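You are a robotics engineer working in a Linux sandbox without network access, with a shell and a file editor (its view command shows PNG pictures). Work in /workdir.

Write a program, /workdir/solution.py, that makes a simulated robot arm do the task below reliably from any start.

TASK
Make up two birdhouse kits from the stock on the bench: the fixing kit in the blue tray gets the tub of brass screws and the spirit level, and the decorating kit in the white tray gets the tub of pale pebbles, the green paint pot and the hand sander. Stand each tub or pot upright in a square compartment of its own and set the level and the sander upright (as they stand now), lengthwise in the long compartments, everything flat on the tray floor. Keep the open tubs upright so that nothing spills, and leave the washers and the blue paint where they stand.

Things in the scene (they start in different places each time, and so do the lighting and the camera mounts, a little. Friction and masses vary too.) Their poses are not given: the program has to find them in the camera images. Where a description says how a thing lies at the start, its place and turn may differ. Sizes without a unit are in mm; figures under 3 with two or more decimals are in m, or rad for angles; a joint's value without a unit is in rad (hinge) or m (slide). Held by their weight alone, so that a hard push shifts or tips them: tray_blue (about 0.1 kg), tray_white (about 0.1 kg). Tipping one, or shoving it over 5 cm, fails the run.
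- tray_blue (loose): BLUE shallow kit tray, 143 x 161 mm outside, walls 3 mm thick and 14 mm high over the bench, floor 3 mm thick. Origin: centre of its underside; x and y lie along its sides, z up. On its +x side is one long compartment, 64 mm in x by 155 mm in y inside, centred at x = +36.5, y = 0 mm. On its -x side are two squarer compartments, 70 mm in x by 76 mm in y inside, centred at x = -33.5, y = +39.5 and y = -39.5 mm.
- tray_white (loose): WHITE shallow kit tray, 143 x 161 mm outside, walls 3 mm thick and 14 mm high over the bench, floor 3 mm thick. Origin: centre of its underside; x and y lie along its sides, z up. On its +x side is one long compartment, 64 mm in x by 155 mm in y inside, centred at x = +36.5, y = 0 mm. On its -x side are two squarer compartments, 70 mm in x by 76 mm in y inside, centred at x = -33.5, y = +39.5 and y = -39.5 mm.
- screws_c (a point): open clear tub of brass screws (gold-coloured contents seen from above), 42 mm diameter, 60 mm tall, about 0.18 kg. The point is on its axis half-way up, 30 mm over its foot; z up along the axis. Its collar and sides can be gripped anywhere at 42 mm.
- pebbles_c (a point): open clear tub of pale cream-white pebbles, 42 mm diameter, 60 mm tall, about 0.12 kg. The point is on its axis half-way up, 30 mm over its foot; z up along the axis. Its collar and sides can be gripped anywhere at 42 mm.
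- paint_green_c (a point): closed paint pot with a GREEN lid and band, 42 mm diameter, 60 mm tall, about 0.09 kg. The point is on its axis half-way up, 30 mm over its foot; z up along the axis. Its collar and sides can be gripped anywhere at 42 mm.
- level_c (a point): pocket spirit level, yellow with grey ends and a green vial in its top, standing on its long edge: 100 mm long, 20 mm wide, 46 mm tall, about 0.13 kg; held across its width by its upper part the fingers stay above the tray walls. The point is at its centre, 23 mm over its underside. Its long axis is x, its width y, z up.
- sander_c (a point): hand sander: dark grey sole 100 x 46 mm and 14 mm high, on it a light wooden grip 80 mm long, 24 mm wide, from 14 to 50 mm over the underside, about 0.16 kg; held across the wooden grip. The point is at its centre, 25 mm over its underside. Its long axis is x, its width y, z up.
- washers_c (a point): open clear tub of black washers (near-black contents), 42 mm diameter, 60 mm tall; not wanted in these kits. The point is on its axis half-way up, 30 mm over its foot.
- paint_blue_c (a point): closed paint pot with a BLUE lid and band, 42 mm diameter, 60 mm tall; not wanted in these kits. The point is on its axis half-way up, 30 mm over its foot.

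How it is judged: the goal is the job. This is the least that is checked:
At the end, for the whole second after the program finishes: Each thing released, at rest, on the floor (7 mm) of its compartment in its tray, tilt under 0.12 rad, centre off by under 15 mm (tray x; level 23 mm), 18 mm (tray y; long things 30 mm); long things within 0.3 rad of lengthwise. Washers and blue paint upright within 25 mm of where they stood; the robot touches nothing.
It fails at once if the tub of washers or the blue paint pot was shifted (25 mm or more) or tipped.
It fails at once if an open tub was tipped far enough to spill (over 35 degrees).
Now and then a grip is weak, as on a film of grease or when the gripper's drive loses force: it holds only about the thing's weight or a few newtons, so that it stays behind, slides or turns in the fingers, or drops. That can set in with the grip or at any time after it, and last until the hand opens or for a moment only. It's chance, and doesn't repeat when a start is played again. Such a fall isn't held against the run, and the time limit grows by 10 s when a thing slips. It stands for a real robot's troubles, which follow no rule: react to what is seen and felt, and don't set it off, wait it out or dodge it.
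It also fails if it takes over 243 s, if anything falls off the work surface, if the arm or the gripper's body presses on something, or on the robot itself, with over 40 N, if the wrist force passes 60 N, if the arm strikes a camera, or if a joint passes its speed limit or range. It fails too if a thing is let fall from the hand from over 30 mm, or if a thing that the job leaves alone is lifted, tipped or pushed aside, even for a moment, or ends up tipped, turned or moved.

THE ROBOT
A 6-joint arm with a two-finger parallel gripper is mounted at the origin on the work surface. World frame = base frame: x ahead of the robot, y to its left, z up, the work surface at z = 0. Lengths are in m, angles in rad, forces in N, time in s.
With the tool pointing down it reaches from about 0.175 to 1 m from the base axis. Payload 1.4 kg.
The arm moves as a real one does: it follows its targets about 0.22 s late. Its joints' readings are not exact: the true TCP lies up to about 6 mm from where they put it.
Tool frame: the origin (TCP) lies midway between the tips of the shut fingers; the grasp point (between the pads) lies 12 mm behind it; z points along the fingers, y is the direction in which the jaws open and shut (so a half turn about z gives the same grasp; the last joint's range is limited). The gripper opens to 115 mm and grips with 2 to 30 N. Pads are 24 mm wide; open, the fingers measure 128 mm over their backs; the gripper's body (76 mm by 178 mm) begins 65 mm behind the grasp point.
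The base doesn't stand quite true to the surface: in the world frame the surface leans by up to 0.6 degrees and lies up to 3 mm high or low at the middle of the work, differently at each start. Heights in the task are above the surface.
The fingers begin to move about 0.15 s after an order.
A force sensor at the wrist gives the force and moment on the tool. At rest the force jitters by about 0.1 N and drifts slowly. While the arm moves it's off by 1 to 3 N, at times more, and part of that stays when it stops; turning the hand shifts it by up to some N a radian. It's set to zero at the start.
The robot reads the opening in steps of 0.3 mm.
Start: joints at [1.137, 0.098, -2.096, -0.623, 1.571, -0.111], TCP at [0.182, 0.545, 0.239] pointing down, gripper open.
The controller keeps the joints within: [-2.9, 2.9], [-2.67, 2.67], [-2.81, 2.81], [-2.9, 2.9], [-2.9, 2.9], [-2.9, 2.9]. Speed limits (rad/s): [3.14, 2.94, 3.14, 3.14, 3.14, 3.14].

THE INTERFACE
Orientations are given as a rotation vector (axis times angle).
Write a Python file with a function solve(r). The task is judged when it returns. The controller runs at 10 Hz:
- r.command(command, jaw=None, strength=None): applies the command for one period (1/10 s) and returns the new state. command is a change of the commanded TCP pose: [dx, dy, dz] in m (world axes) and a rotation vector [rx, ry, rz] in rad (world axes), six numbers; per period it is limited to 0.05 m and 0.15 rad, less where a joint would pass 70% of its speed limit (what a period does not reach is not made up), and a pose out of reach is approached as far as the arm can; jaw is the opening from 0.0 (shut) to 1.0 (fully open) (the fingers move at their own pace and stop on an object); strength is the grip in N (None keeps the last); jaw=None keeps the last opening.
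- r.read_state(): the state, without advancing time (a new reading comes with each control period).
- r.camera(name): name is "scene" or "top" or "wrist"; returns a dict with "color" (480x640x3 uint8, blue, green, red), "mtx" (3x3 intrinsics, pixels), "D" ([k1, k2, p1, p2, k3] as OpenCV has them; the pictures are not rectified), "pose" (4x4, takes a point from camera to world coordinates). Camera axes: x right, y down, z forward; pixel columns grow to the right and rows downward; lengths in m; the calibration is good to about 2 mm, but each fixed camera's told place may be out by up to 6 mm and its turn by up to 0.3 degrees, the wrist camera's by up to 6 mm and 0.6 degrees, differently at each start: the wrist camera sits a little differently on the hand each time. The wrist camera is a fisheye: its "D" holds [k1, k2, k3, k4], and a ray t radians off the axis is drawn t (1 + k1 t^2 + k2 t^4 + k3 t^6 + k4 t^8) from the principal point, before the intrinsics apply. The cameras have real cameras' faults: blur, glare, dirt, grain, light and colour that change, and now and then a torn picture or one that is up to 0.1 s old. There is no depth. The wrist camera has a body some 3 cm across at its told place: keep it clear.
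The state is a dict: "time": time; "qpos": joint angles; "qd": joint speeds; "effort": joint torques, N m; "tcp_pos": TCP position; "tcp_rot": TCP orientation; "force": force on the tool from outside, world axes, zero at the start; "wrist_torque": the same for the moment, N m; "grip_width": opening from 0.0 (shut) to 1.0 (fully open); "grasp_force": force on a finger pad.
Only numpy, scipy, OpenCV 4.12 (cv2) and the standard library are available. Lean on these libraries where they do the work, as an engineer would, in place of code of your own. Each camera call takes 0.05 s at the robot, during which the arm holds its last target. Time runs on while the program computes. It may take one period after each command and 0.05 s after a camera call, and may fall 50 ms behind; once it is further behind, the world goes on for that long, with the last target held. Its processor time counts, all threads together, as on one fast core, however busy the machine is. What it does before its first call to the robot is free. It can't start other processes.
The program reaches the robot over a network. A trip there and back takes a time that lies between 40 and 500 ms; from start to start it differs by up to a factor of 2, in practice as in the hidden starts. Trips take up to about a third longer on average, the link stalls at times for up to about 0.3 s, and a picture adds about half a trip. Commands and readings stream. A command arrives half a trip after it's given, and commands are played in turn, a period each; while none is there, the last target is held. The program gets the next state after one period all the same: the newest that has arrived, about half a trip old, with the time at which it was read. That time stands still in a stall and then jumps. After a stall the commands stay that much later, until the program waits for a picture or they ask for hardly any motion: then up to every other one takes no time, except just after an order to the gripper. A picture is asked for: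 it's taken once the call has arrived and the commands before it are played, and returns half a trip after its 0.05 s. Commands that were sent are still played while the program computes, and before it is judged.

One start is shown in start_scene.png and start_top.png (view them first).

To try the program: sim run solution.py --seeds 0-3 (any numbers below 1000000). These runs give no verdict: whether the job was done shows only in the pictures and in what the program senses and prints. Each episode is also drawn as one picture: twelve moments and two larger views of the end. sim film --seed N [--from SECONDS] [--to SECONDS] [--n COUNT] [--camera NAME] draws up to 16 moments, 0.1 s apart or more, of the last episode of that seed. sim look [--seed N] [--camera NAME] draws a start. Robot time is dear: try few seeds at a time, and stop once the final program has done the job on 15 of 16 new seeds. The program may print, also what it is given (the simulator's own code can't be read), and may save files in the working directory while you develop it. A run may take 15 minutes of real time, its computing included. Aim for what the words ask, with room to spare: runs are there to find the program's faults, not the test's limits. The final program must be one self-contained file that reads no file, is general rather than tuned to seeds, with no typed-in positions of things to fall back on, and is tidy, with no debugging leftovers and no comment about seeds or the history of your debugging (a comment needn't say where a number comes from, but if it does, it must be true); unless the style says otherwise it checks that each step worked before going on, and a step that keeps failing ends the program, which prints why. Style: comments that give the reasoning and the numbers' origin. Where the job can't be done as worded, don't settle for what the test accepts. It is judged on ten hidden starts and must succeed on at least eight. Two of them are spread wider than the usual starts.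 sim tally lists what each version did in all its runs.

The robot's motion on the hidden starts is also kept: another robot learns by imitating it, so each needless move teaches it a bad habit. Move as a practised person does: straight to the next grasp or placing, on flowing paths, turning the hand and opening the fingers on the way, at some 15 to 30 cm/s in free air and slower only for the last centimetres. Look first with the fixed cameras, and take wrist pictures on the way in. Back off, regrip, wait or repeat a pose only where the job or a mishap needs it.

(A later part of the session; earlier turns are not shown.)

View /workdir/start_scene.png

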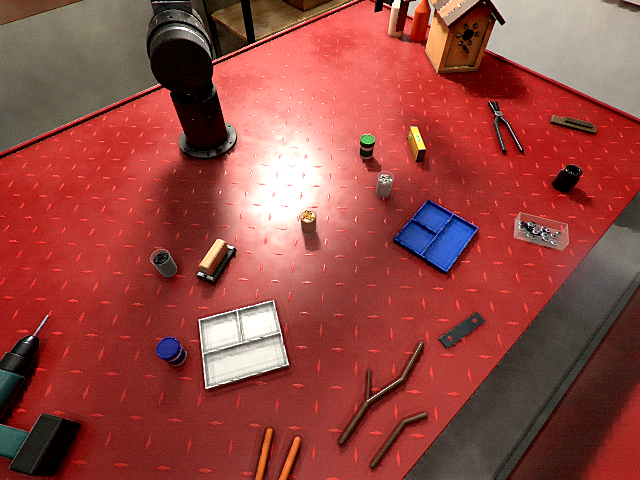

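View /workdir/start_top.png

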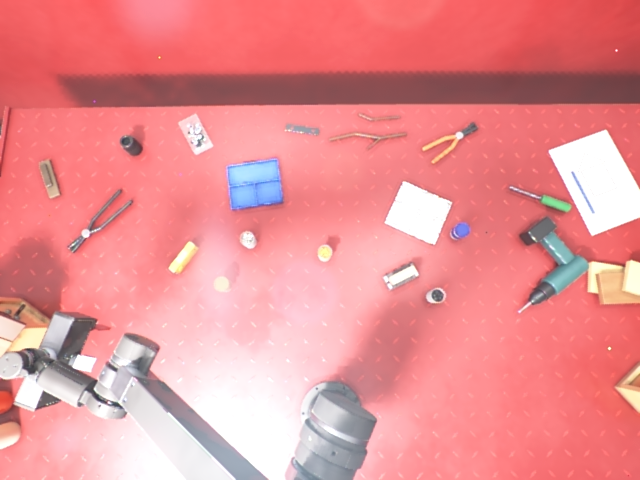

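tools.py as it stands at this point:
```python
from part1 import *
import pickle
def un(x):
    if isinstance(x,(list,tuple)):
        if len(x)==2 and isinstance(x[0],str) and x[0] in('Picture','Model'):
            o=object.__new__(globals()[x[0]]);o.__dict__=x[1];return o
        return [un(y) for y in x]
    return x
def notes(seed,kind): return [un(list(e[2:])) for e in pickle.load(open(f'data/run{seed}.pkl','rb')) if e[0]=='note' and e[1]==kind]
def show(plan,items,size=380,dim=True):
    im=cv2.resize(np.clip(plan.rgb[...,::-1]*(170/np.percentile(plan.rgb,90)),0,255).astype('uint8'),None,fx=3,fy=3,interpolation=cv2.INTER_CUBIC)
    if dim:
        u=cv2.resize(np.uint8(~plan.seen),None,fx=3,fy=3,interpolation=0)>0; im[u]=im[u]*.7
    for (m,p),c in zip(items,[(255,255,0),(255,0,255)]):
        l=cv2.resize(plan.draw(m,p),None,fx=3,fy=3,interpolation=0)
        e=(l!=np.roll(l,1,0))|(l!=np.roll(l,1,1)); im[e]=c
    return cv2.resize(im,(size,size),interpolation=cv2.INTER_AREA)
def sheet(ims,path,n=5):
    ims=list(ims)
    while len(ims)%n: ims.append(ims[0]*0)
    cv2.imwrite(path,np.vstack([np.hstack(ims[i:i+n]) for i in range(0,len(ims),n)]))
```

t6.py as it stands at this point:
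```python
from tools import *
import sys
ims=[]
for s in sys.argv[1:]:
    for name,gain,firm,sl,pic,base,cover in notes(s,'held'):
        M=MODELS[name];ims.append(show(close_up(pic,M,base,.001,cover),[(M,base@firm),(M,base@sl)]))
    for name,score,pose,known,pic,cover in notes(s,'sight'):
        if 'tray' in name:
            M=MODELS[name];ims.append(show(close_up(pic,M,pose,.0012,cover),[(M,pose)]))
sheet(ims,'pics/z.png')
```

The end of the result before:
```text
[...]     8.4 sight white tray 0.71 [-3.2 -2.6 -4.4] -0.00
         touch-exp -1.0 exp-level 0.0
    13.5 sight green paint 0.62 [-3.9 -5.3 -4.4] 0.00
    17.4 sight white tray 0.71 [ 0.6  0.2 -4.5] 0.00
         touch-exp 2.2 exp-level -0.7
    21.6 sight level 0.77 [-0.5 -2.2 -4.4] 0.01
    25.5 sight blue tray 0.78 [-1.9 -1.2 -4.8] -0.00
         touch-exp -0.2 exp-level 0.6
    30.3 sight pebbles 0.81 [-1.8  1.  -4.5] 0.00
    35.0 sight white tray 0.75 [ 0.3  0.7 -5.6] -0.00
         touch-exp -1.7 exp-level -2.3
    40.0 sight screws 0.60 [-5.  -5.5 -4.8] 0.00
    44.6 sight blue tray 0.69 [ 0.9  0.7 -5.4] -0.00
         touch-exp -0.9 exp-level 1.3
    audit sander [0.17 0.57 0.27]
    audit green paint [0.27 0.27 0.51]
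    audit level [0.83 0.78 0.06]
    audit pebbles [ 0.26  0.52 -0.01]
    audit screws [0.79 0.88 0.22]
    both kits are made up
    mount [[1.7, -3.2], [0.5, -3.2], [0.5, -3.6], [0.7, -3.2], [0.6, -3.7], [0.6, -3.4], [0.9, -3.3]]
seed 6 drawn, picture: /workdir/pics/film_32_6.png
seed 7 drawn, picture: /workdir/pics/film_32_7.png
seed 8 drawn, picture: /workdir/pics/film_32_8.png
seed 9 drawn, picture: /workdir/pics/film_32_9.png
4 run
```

View /workdir/pics/film_32_7.png

```bash
cd /workdir; cat > ends.py <<'E'
from tools import *
import sys
ims=[]
for s in sys.argv[1:]:
    A=notes(s,'audit')
    if not A: continue
    seen=set()
    for name,sc,views,slot,tray in A:
        k=tuple(tray[:2,3])
        if k in seen: continue
        seen.add(k)
        p=views[1][0];u,v=p.pixels(tray[None,None,:3,3]+[0,0,.02])[0,0];h=int(45/np.linalg.norm(tray[:3,3]-p.pose[:3,3]))
        im=cv2.resize(cv2.getRectSubPix(p.rgb[...,::-1].copy(),(2*h,2*h),(float(u),float(v))),(320,320),interpolation=cv2.INTER_CUBIC);cv2.putText(im,s,(5,25),0,.8,(0,255,255),2);ims.append(im)
    ims.append(show(Plan(A[0][2][0][0],A[-1][4][:3,3],.13,.001),[],320))
sheet(ims,'pics/z.png',6)
E
python3 ends.py 6 7 8 9
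cat > tr.py <<'E'
import pickle,sys,numpy as np
np.set_printoptions(precision=1,suppress=True,linewidth=170)
L=pickle.load(open(f'data/run{sys.argv[1]}.pkl','rb'))
for e in L:
    if e[0]=='cmd' and float(sys.argv[2])<e[4]['time']<float(sys.argv[3]):
        s=e[4];print('%.2f'%s['time'],e[1][[0,1,2,5]]*1e3,e[2] and round(e[2]*115),s['tcp_pos']*1e3,'w %.1f gf %.1f'%(s['grip_width']*115,s['grasp_force']),s['force'])
    elif e[0]=='cam' and float(sys.argv[2])<e[3]['time']<float(sys.argv[3]): print('cam',e[3]['time'],np.abs(e[3]['qd']).max())
E
python3 tr.py 7 24 38
```

View /workdir/pics/z.png

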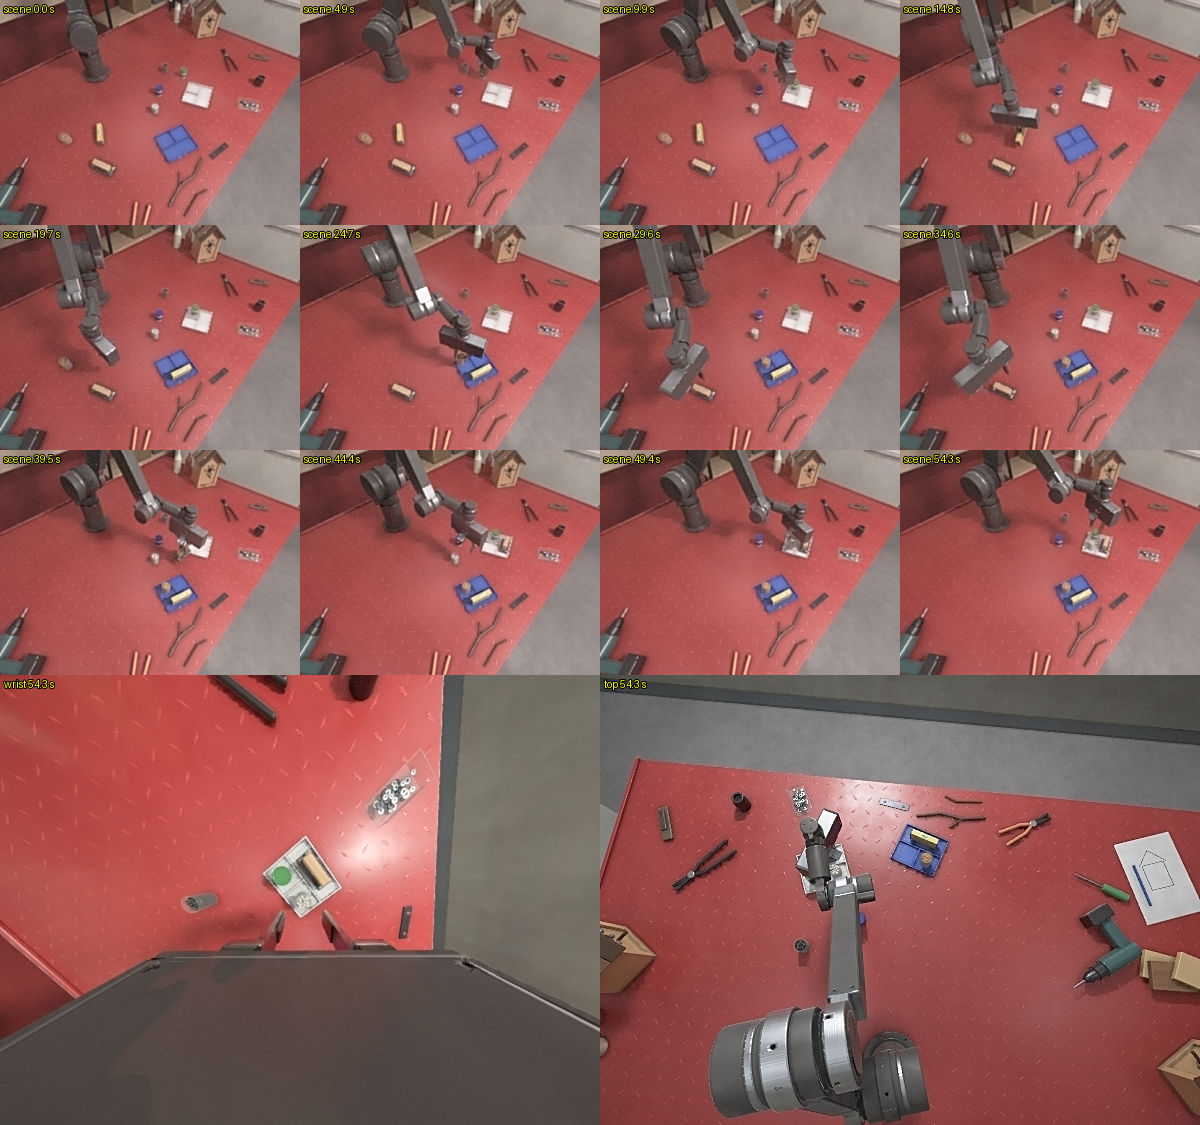

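```text
24.05 [19.7 19.2  0.   8.7] None [ 506.6 -189.3   73.2] w 41.7 gf 12.0 [-0.4 -0.5 -2.3]
24.15 [19.7 19.2  0.   8.7] None [ 526.3 -170.1   73.2] w 41.7 gf 12.0 [-0.9 -1.4 -1.5]
24.25 [19.  18.5  0.   8.3] None [ 545.9 -150.9   73.2] w 41.7 gf 12.0 [-0.4 -1.1 -1.3]
24.35 [13.6 13.3  0.   6. ] None [ 565.6 -131.7   73.2] w 41.7 gf 12.0 [-0.4 -1.3 -0.9]
24.45 [6.1 5.9 0.  2.7] None [ 585.2 -112.5   73.2] w 41.7 gf 12.0 [-1.7 -1.3 -1.5]
24.55 [0.8 0.7 0.  0.3] None [604.5 -93.7  73.3] w 41.7 gf 12.0 [-0.9 -0.8 -1.8]
24.65 [0. 0. 0. 0.] None [621.7 -77.   73.3] w 41.7 gf 12.0 [-0.6 -0.4 -1.7]
24.75 [0. 0. 0. 0.] None [633.8 -64.9  73.2] w 41.7 gf 12.0 [-0.7 -0.3 -1.3]
cam 25.0833 0.018229326365178856
25.18 [ 0.1  0.1 -0.5  0. ] None [644.  -54.9  72.2] w 41.7 gf 12.0 [-1.  -0.8 -1.8]
25.28 [ 0.4  0.8 -4.3  0. ] None [644.4 -54.7  72.2] w 41.7 gf 12.0 [-0.9 -0.9 -1.8]
25.38 [ 0.7  1.2 -8.9  0. ] None [644.5 -54.4  72. ] w 41.7 gf 12.0 [-0.6 -0.9 -1.8]
25.48 [  0.4   0.8 -10.9   0. ] None [644.6 -54.1  71.6] w 41.7 gf 12.0 [-0.7 -0.8 -1.6]
25.58 [ 0.1  0.1 -8.9  0. ] None [645.1 -53.7  69.8] w 41.7 gf 12.0 [-0.8 -1.  -0.9]
25.68 [ 0.   0.  -4.3  0. ] None [645.9 -53.   64.9] w 41.7 gf 12.0 [-0.2 -0.8 -1.1]
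25.78 [ 0.   0.  -0.5  0. ] None [646.2 -52.1  56.5] w 41.7 gf 12.0 [-0.9 -0.4 -1.5]
25.88 [0. 0. 0. 0.] None [645.9 -51.4  46.6] w 41.7 gf 12.0 [-0.7 -0.5 -2.4]
25.98 [0. 0. 0. 0.] None [645.5 -51.1  38.7] w 41.7 gf 12.0 [-0.7 -0.5 -2.5]
26.08 [0. 0. 0. 0.] None [645.6 -51.1  34.9] w 41.7 gf 12.0 [-0.7 -0.9 -2. ]
26.18 [ 0.   0.  -1.2  0. ] None [646.3 -51.2  34.5] w 41.7 gf 12.0 [-0.9 -0.7 -2.2]
26.28 [ 0.   0.  -1.2  0. ] None [646.7 -51.2  34.8] w 41.7 gf 12.0 [-1.2 -0.7 -1.6]
26.38 [ 0.   0.  -0.6  0. ] None [646.8 -51.2  34.7] w 41.7 gf 12.0 [-0.8 -0.8 -1.6]
26.48 [ 0.   0.  -0.1  0. ] None [647.1 -51.2  34.3] w 41.7 gf 12.0 [-1.6 -0.3  2. ]
26.58 [0.  0.  3.6 0. ] None [647.8 -51.4  34. ] w 41.7 gf 12.0 [-2.8 -1.1  5.5]
26.68 [0. 0. 0. 0.] 62 [647.8 -51.5  33.1] w 41.7 gf 12.0 [-2.1 -1.5  5.5]
26.78 [0. 0. 0. 0.] None [647.8 -51.5  32.5] w 41.7 gf 12.0 [-1.6 -1.2  5. ]
26.88 [0. 0. 0. 0.] None [647.6 -51.4  32.5] w 41.7 gf 12.0 [ 0.3 -1.2  1.8]
26.98 [0. 0. 0. 0.] None [646.8 -51.2  32.7] w 46.0 gf 0.0 [-0.9 -1.  -0.3]
27.08 [0. 0. 0. 0.] None [646.6 -51.1  33.3] w 58.7 gf 0.0 [-0.8 -0.9  0.2]
27.18 [0.  0.  0.5 0. ] None [646.5 -51.1  33.7] w 61.6 gf 0.0 [-0.7 -1.2 -0. ]
27.28 [0.  0.  4.5 0. ] None [646.5 -51.1  33.9] w 61.9 gf 0.0 [-0.8 -0.7  0. ]
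27.38 [ 0.  0. 10.  0.] None [646.5 -51.1  34. ] w 61.9 gf 0.0 [-0.5 -0.9  0.1]
27.48 [-0.3 -0.8 13.9  4.3] None [646.3 -51.1  34.2] w 61.9 gf 0.0 [-0.8 -0.8 -0. ]
27.58 [-2.4 -6.3 13.9 35. ] None [646.  -51.   35.9] w 61.9 gf 0.0 [-0.7 -0.8 -0.6]
27.68 [ -5.3 -14.1  10.   78.3] 54 [645.8 -51.   41.1] w 61.9 gf 0.0 [-0.6 -1.  -0.6]
27.78 [ -7.4 -19.6   4.5 109. ] 54 [645.9 -51.1  51.2] w 61.9 gf 0.0 [-0.8 -0.4 -0.3]
27.88 [ -7.7 -20.4   0.5 113.3] 54 [645.7 -53.8  64.6] w 61.9 gf 0.0 [-0.4 -0.6  0. ]
27.98 [ -7.7 -20.4   0.  113.3] 54 [643.5 -61.7  77.5] w 57.9 gf 0.0 [-0.6 -0.8 -1. ]
28.08 [ -7.7 -20.4   0.  113.3] 54 [638.9 -75.3  86.9] w 54.5 gf 0.0 [-1.3 -0.3 -0. ]
28.18 [ -7.7 -20.4   0.  113.3] 54 [632.4 -92.9  91.8] w 54.2 gf 0.0 [-1.3 -0.4  0.4]
28.28 [ -7.7 -20.4   0.  113.3] 54 [ 624.8 -112.1   93.4] w 53.9 gf 0.0 [0.6 1.  0.5]
28.38 [ -7.7 -20.4   0.  113.3] 54 [ 616.8 -132.    93.4] w 53.9 gf 0.0 [-0.4 -0.3  0.2]
28.48 [ -7.7 -20.4   0.  113.3] 54 [ 609.1 -152.3   93.5] w 53.9 gf 0.0 [-1.1 -0.8  0.3]
28.58 [ -7.7 -20.4   0.  113.3] 54 [ 601.5 -172.6   93.5] w 53.9 gf 0.0 [-1.5  0.8 -0.7]
28.68 [ -7.7 -20.4   0.  113.3] 54 [ 593.9 -193.    93.6] w 53.9 gf 0.0 [-1.1 -0.4 -1.7]
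28.78 [ -7.7 -20.4   0.  113.3] 54 [ 586.3 -213.4   93.6] w 53.9 gf 0.0 [-0.2 -1.  -0.1]
28.88 [ -7.4 -19.6   0.  109. ] 54 [ 578.4 -233.7   93.6] w 53.9 gf 0.0 [-0.7 -0.2 -0.1]
28.98 [ -5.3 -14.1   0.   78.3] 54 [ 570.7 -254.    94.1] w 53.9 gf 0.0 [-1.  -2.2  0.2]
29.08 [-2.4 -6.3  0.  35. ] 54 [ 563.2 -274.5   94.7] w 53.9 gf 0.0 [ 0.3 -0.2  1.4]
29.18 [-0.3 -0.8  0.   4.3] 54 [ 555.8 -294.5   94.7] w 53.9 gf 0.0 [-0.1 -1.   0.1]
29.28 [0. 0. 0. 0.] None [ 549.2 -312.1   94.7] w 53.9 gf 0.0 [-0.1 -0.6  0.1]
29.38 [0. 0. 0. 0.] None [ 544.3 -324.8   94.6] w 53.9 gf 0.0 [ 0.2 -1.   0.7]
cam 29.7167 0.0507726969983542
29.91 [ 0.   0.1 -0.6  1. ] None [ 539.4 -336.3   92.2] w 53.9 gf 0.0 [-0.1 -0.7 -0.2]
30.01 [ 0.   0.4 -5.1  7.1] None [ 539.3 -336.5   92. ] w 53.9 gf 0.0 [ 0.1 -0.6  0. ]
30.11 [  0.1   0.7 -11.3  10.8] None [ 539.3 -336.7   91.9] w 53.9 gf 0.0 [-0.2 -0.5 -0.1]
30.21 [  0.    0.4 -15.7   7.1] None [ 539.2 -336.7   91.5] w 53.9 gf 0.0 [ 0.1 -0.5  0.1]
30.31 [  0.    0.1 -15.7   1. ] None [ 539.6 -337.    89.9] w 53.9 gf 0.0 [-0.1 -0.5  0.7]
30.41 [  0.    0.  -11.3   0. ] None [ 540.2 -337.5   84.4] w 53.9 gf 0.0 [ 0.  -0.3  0.6]
30.51 [ 0.   0.  -5.1  0. ] None [ 539.9 -337.2   72.9] w 53.9 gf 0.0 [ 0.5 -0.7  0.9]
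30.61 [ 0.   0.  -0.6  0. ] 0.0 [ 539.1 -336.2   57.6] w 53.9 gf 0.0 [ 0.9 -0.1  0.1]
30.71 [0. 0. 0. 0.] None [ 538.3 -335.2   42.8] w 53.9 gf 0.0 [ 0.1 -0.8 -0.4]
30.81 [0. 0. 0. 0.] None [ 537.6 -334.4   32.4] w 53.9 gf 0.0 [-0.2 -1.  -0.3]
30.91 [0. 0. 0. 0.] None [ 538.1 -334.5   28.1] w 49.7 gf 0.0 [ 0.1 -0.6 -0.4]
31.01 [0. 0. 0. 0.] None [ 539.1 -335.1   27.7] w 35.5 gf 0.0 [-0.  -0.5 -0.1]
31.11 [0. 0. 0. 0.] None [ 539.7 -335.5   28.1] w 23.8 gf 12.0 [-0.2 -0.2  0.2]
31.21 [0.  0.  0.6 0. ] None [ 539.9 -335.6   28. ] w 23.8 gf 12.0 [-1.1  0.1  3.2]
31.31 [0.  0.  4.6 0. ] None [ 539.9 -335.6   27.8] w 23.8 gf 7.8 [-0.  -0.9  0.6]
31.41 [ 0.1  1.  10.2 -2.5] None [ 539.8 -335.5   27.2] w 23.8 gf 6.3 [ 0.2 -1.   0.9]
31.51 [  1.1   8.3  14.2 -20.2] None [ 539.7 -335.4   27. ] w 23.8 gf 6.2 [ 0.4 -1.   0.6]
31.61 [  2.4  18.6  14.7 -45.2] None [ 539.1 -335.    27.4] w 23.8 gf 6.2 [-0.  -0.9 -0.9]
31.71 [  3.3  25.9  14.7 -62.8] None [ 538.8 -334.2   32.6] w 23.8 gf 6.2 [ 0.2 -1.  -1.3]
31.81 [  3.5  26.9  14.2 -65.3] None [ 539.7 -330.7   43.4] w 23.6 gf 6.2 [-0.4 -1.3 -1.3]
31.91 [  3.5  26.9  10.2 -65.3] None [ 541.8 -320.8   57.6] w 3.7 gf 0.0 [-0.2 -0.3 -0.6]
32.01 [  2.1  16.2   6.1 -39.2] None [ 544.6 -303.    72.2] w 0.6 gf 0.0 [-1.1 -1.1 -1.2]
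32.11 [  0.7   5.4   2.  -13.1] None [ 547.7 -279.9   86.7] w 0.6 gf 0.0 [-1.4 -0.8  1. ]
32.21 [0. 0. 0. 0.] 44 [ 551.2 -254.8   99.8] w 0.6 gf 0.0 [-0.9 -0.3 -0. ]
32.31 [0. 0. 0. 0.] None [ 554.1 -232.8  110. ] w 0.6 gf 0.0 [-0.4  0.9  0.2]
32.41 [0. 0. 0. 0.] None [ 555.8 -218.   116.2] w 0.6 gf 0.0 [-0.  -0.5  0.4]
32.51 [0. 0. 0. 0.] None [ 556.4 -210.7  118.9] w 4.8 gf 0.0 [-0.5  0.  -0.2]
32.61 [0. 0. 0. 0.] None [ 556.4 -208.   118.8] w 19.0 gf 0.0 [-0.4 -0.7 -0.2]
32.71 [0. 0. 0. 0.] None [ 556.1 -207.2  118.4] w 34.6 gf 0.0 [-0.1 -0.5  0.1]
32.81 [-0.1 -0.9  0.1  0. ] 90 [ 555.9 -206.9  118.2] w 42.8 gf 0.0 [-0.1 -0.9 -0.3]
32.91 [-0.9 -7.6  0.5  0. ] 90 [ 555.9 -206.6  118.1] w 44.0 gf 0.0 [-0.2 -0.8  0. ]
33.01 [ -2.  -17.1   0.8   0. ] 90 [ 555.9 -206.5  118. ] w 44.0 gf 0.0 [-0.1 -0.7  0. ]
33.11 [ -2.9 -23.8   0.5   0. ] 90 [ 555.8 -206.4  117.9] w 48.5 gf 0.0 [ 0.3 -0.3  0. ]
33.21 [ -3.  -24.7   0.1   0. ] 90 [ 555.  -209.1  117.8] w 62.4 gf 0.0 [-0.3 -0.  -0.1]
33.31 [ -2.9 -23.8   0.    0. ] 90 [ 554.  -218.8  118.4] w 78.0 gf 0.0 [ 0.3 -0.2 -0.6]
33.41 [ -2.  -17.1   0.    0. ] 90 [ 552.7 -236.   119.4] w 88.2 gf 0.0 [ 0.6 -0.4 -0.6]
33.51 [-0.9 -7.6  0.   0. ] 90 [ 550.5 -257.8  119.9] w 89.7 gf 0.0 [ 0.8 -0.7  0.1]
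33.61 [-0.1 -0.9  0.   0. ] 90 [ 547.7 -280.7  119.9] w 89.9 gf 0.0 [-0.  -1.2 -0.1]
33.71 [0. 0. 0. 0.] None [ 545.2 -301.6  119.9] w 89.9 gf 0.0 [-0.3 -0.9 -0.3]
33.81 [0. 0. 0. 0.] None [ 543.2 -316.5  119.7] w 89.9 gf 0.0 [-0.6 -1.4  0.9]
cam 34.15 0.010603695317146314
34.33 [-0.1 -0.  -0.4  4.4] 54 [ 541.3 -329.   120. ] w 89.9 gf 0.0 [-0.3 -0.6 -0.1]
34.43 [-0.6 -0.1 -3.1 34.8] 54 [ 541.2 -329.2  119.9] w 89.9 gf 0.0 [-0.1 -0.5 -0.1]
34.53 [-1.2 -0.2 -6.5 72.7] 54 [ 541.2 -329.4  119.9] w 89.9 gf 0.0 [-0.1 -0.7 -0.3]
34.63 [-1.5 -0.2 -8.  89.5] 54 [ 541.1 -329.5  119.6] w 84.6 gf 0.0 [-0.2 -0.5  0.2]
34.73 [-1.2 -0.2 -6.5 72.7] 54 [ 541.2 -329.9  118.8] w 70.1 gf 0.0 [ 0.2 -0.2  0.1]
34.83 [-0.6 -0.1 -3.1 34.8] 54 [ 541.  -330.4  115.7] w 57.0 gf 0.0 [-0.6 -1.  -0. ]
34.93 [-0.1 -0.  -0.4  4.4] 54 [ 539.8 -330.5  109.7] w 54.5 gf 0.0 [ 0.2 -0.1  0.6]
35.03 [0. 0. 0. 0.] None [ 538.2 -330.4  102.6] w 53.9 gf 0.0 [ 0.8 -0.7  0. ]
35.13 [0. 0. 0. 0.] None [ 536.9 -330.3   96.8] w 53.9 gf 0.0 [ 0.4 -0.6 -0.2]
cam 35.475 0.032255095915007775
35.71 [-0.   0.  -0.6  0.3] None [ 535.9 -330.4   92.3] w 53.9 gf 0.0 [-0.2 -0.6  0. ]
35.81 [-0.   0.1 -5.1  2.1] None [ 535.9 -330.4   92.1] w 53.9 gf 0.0 [ 0.1 -0.6  0. ]
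35.91 [ -0.    0.2 -11.3   3.2] None [ 535.8 -330.4   92. ] w 53.9 gf 0.0 [-0.1 -0.7  0.1]
36.01 [ -0.    0.1 -15.7   2.1] None [ 535.9 -330.4   91.7] w 53.9 gf 0.0 [-0.1 -0.5 -0.1]
36.11 [ -0.    0.  -15.7   0.3] None [ 536.2 -330.6   89.9] w 53.9 gf 0.0 [-0.1 -0.6  0.7]
36.21 [  0.    0.  -11.3   0. ] None [ 536.4 -330.8   84. ] w 53.9 gf 0.0 [-1.  -0.7  1.2]
36.31 [ 0.   0.  -5.1  0. ] None [ 536.2 -330.7   72.5] w 53.9 gf 0.0 [-0.7 -1.1  0.6]
36.41 [ 0.   0.  -0.6  0. ] 0.0 [ 535.6 -330.2   57.5] w 53.9 gf 0.0 [ 0.3 -0.1 -0.1]
36.51 [0. 0. 0. 0.] None [ 534.6 -329.4   42.6] w 53.9 gf 0.0 [-0.4 -0.5  0.1]
36.61 [0. 0. 0. 0.] None [ 534.  -328.9   32.3] w 53.9 gf 0.0 [-0.6 -0.6 -0.6]
36.71 [0. 0. 0. 0.] None [ 534.5 -329.4   28.2] w 49.7 gf 0.0 [-0.2 -0.5 -0.4]
36.81 [0. 0. 0. 0.] None [ 535.4 -330.1   27.8] w 35.5 gf 0.0 [-0.2 -0.6  0. ]
36.91 [0. 0. 0. 0.] None [ 535.8 -330.4   28. ] w 23.8 gf 12.0 [-0.3 -0.6  0. ]
37.01 [0.  0.  0.6 0. ] None [ 536.  -330.5   28. ] w 24.1 gf 12.0 [-1.   0.2  3. ]
37.11 [0. 0. 5. 0.] None [ 536.2 -330.7   27.9] w 24.1 gf 12.0 [-1.5  0.1  5.4]
37.21 [-0.   1.  10.5  2.5] None [ 536.4 -330.8   28. ] w 24.1 gf 12.0 [-1.6  0.4  6.4]
37.31 [-0.2  8.4 13.  20.1] None [ 536.4 -330.8   28. ] w 24.1 gf 12.0 [-1.5  0.5  5.8]
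37.41 [-0.2 18.7 10.5 45.1] None [ 535.6 -330.1   28.2] w 23.8 gf 11.9 [ 0.1 -0.4 -2.3]
37.51 [-0.1 26.1  5.  62.7] None [ 534.9 -328.9   32.9] w 23.8 gf 11.9 [ 0.1 -0.7 -2.7]
37.61 [ 0.3 27.   0.6 65.2] None [ 535.3 -325.4   43.5] w 23.8 gf 11.9 [-0.5 -1.5 -1.9]
37.71 [ 0.6 27.   0.  65.2] None [ 536.2 -315.4   56.2] w 23.8 gf 11.9 [ 0.2 -1.2 -1.2]
37.81 [ 1.  26.9  0.  65.2] None [ 536.9 -297.6   66. ] w 23.8 gf 11.9 [ 0.5  0.2 -1.4]
37.91 [ 1.3 26.9  0.  65.2] None [ 536.6 -273.6   70.5] w 23.8 gf 11.9 [-0.2 -0.7  0.7]
```

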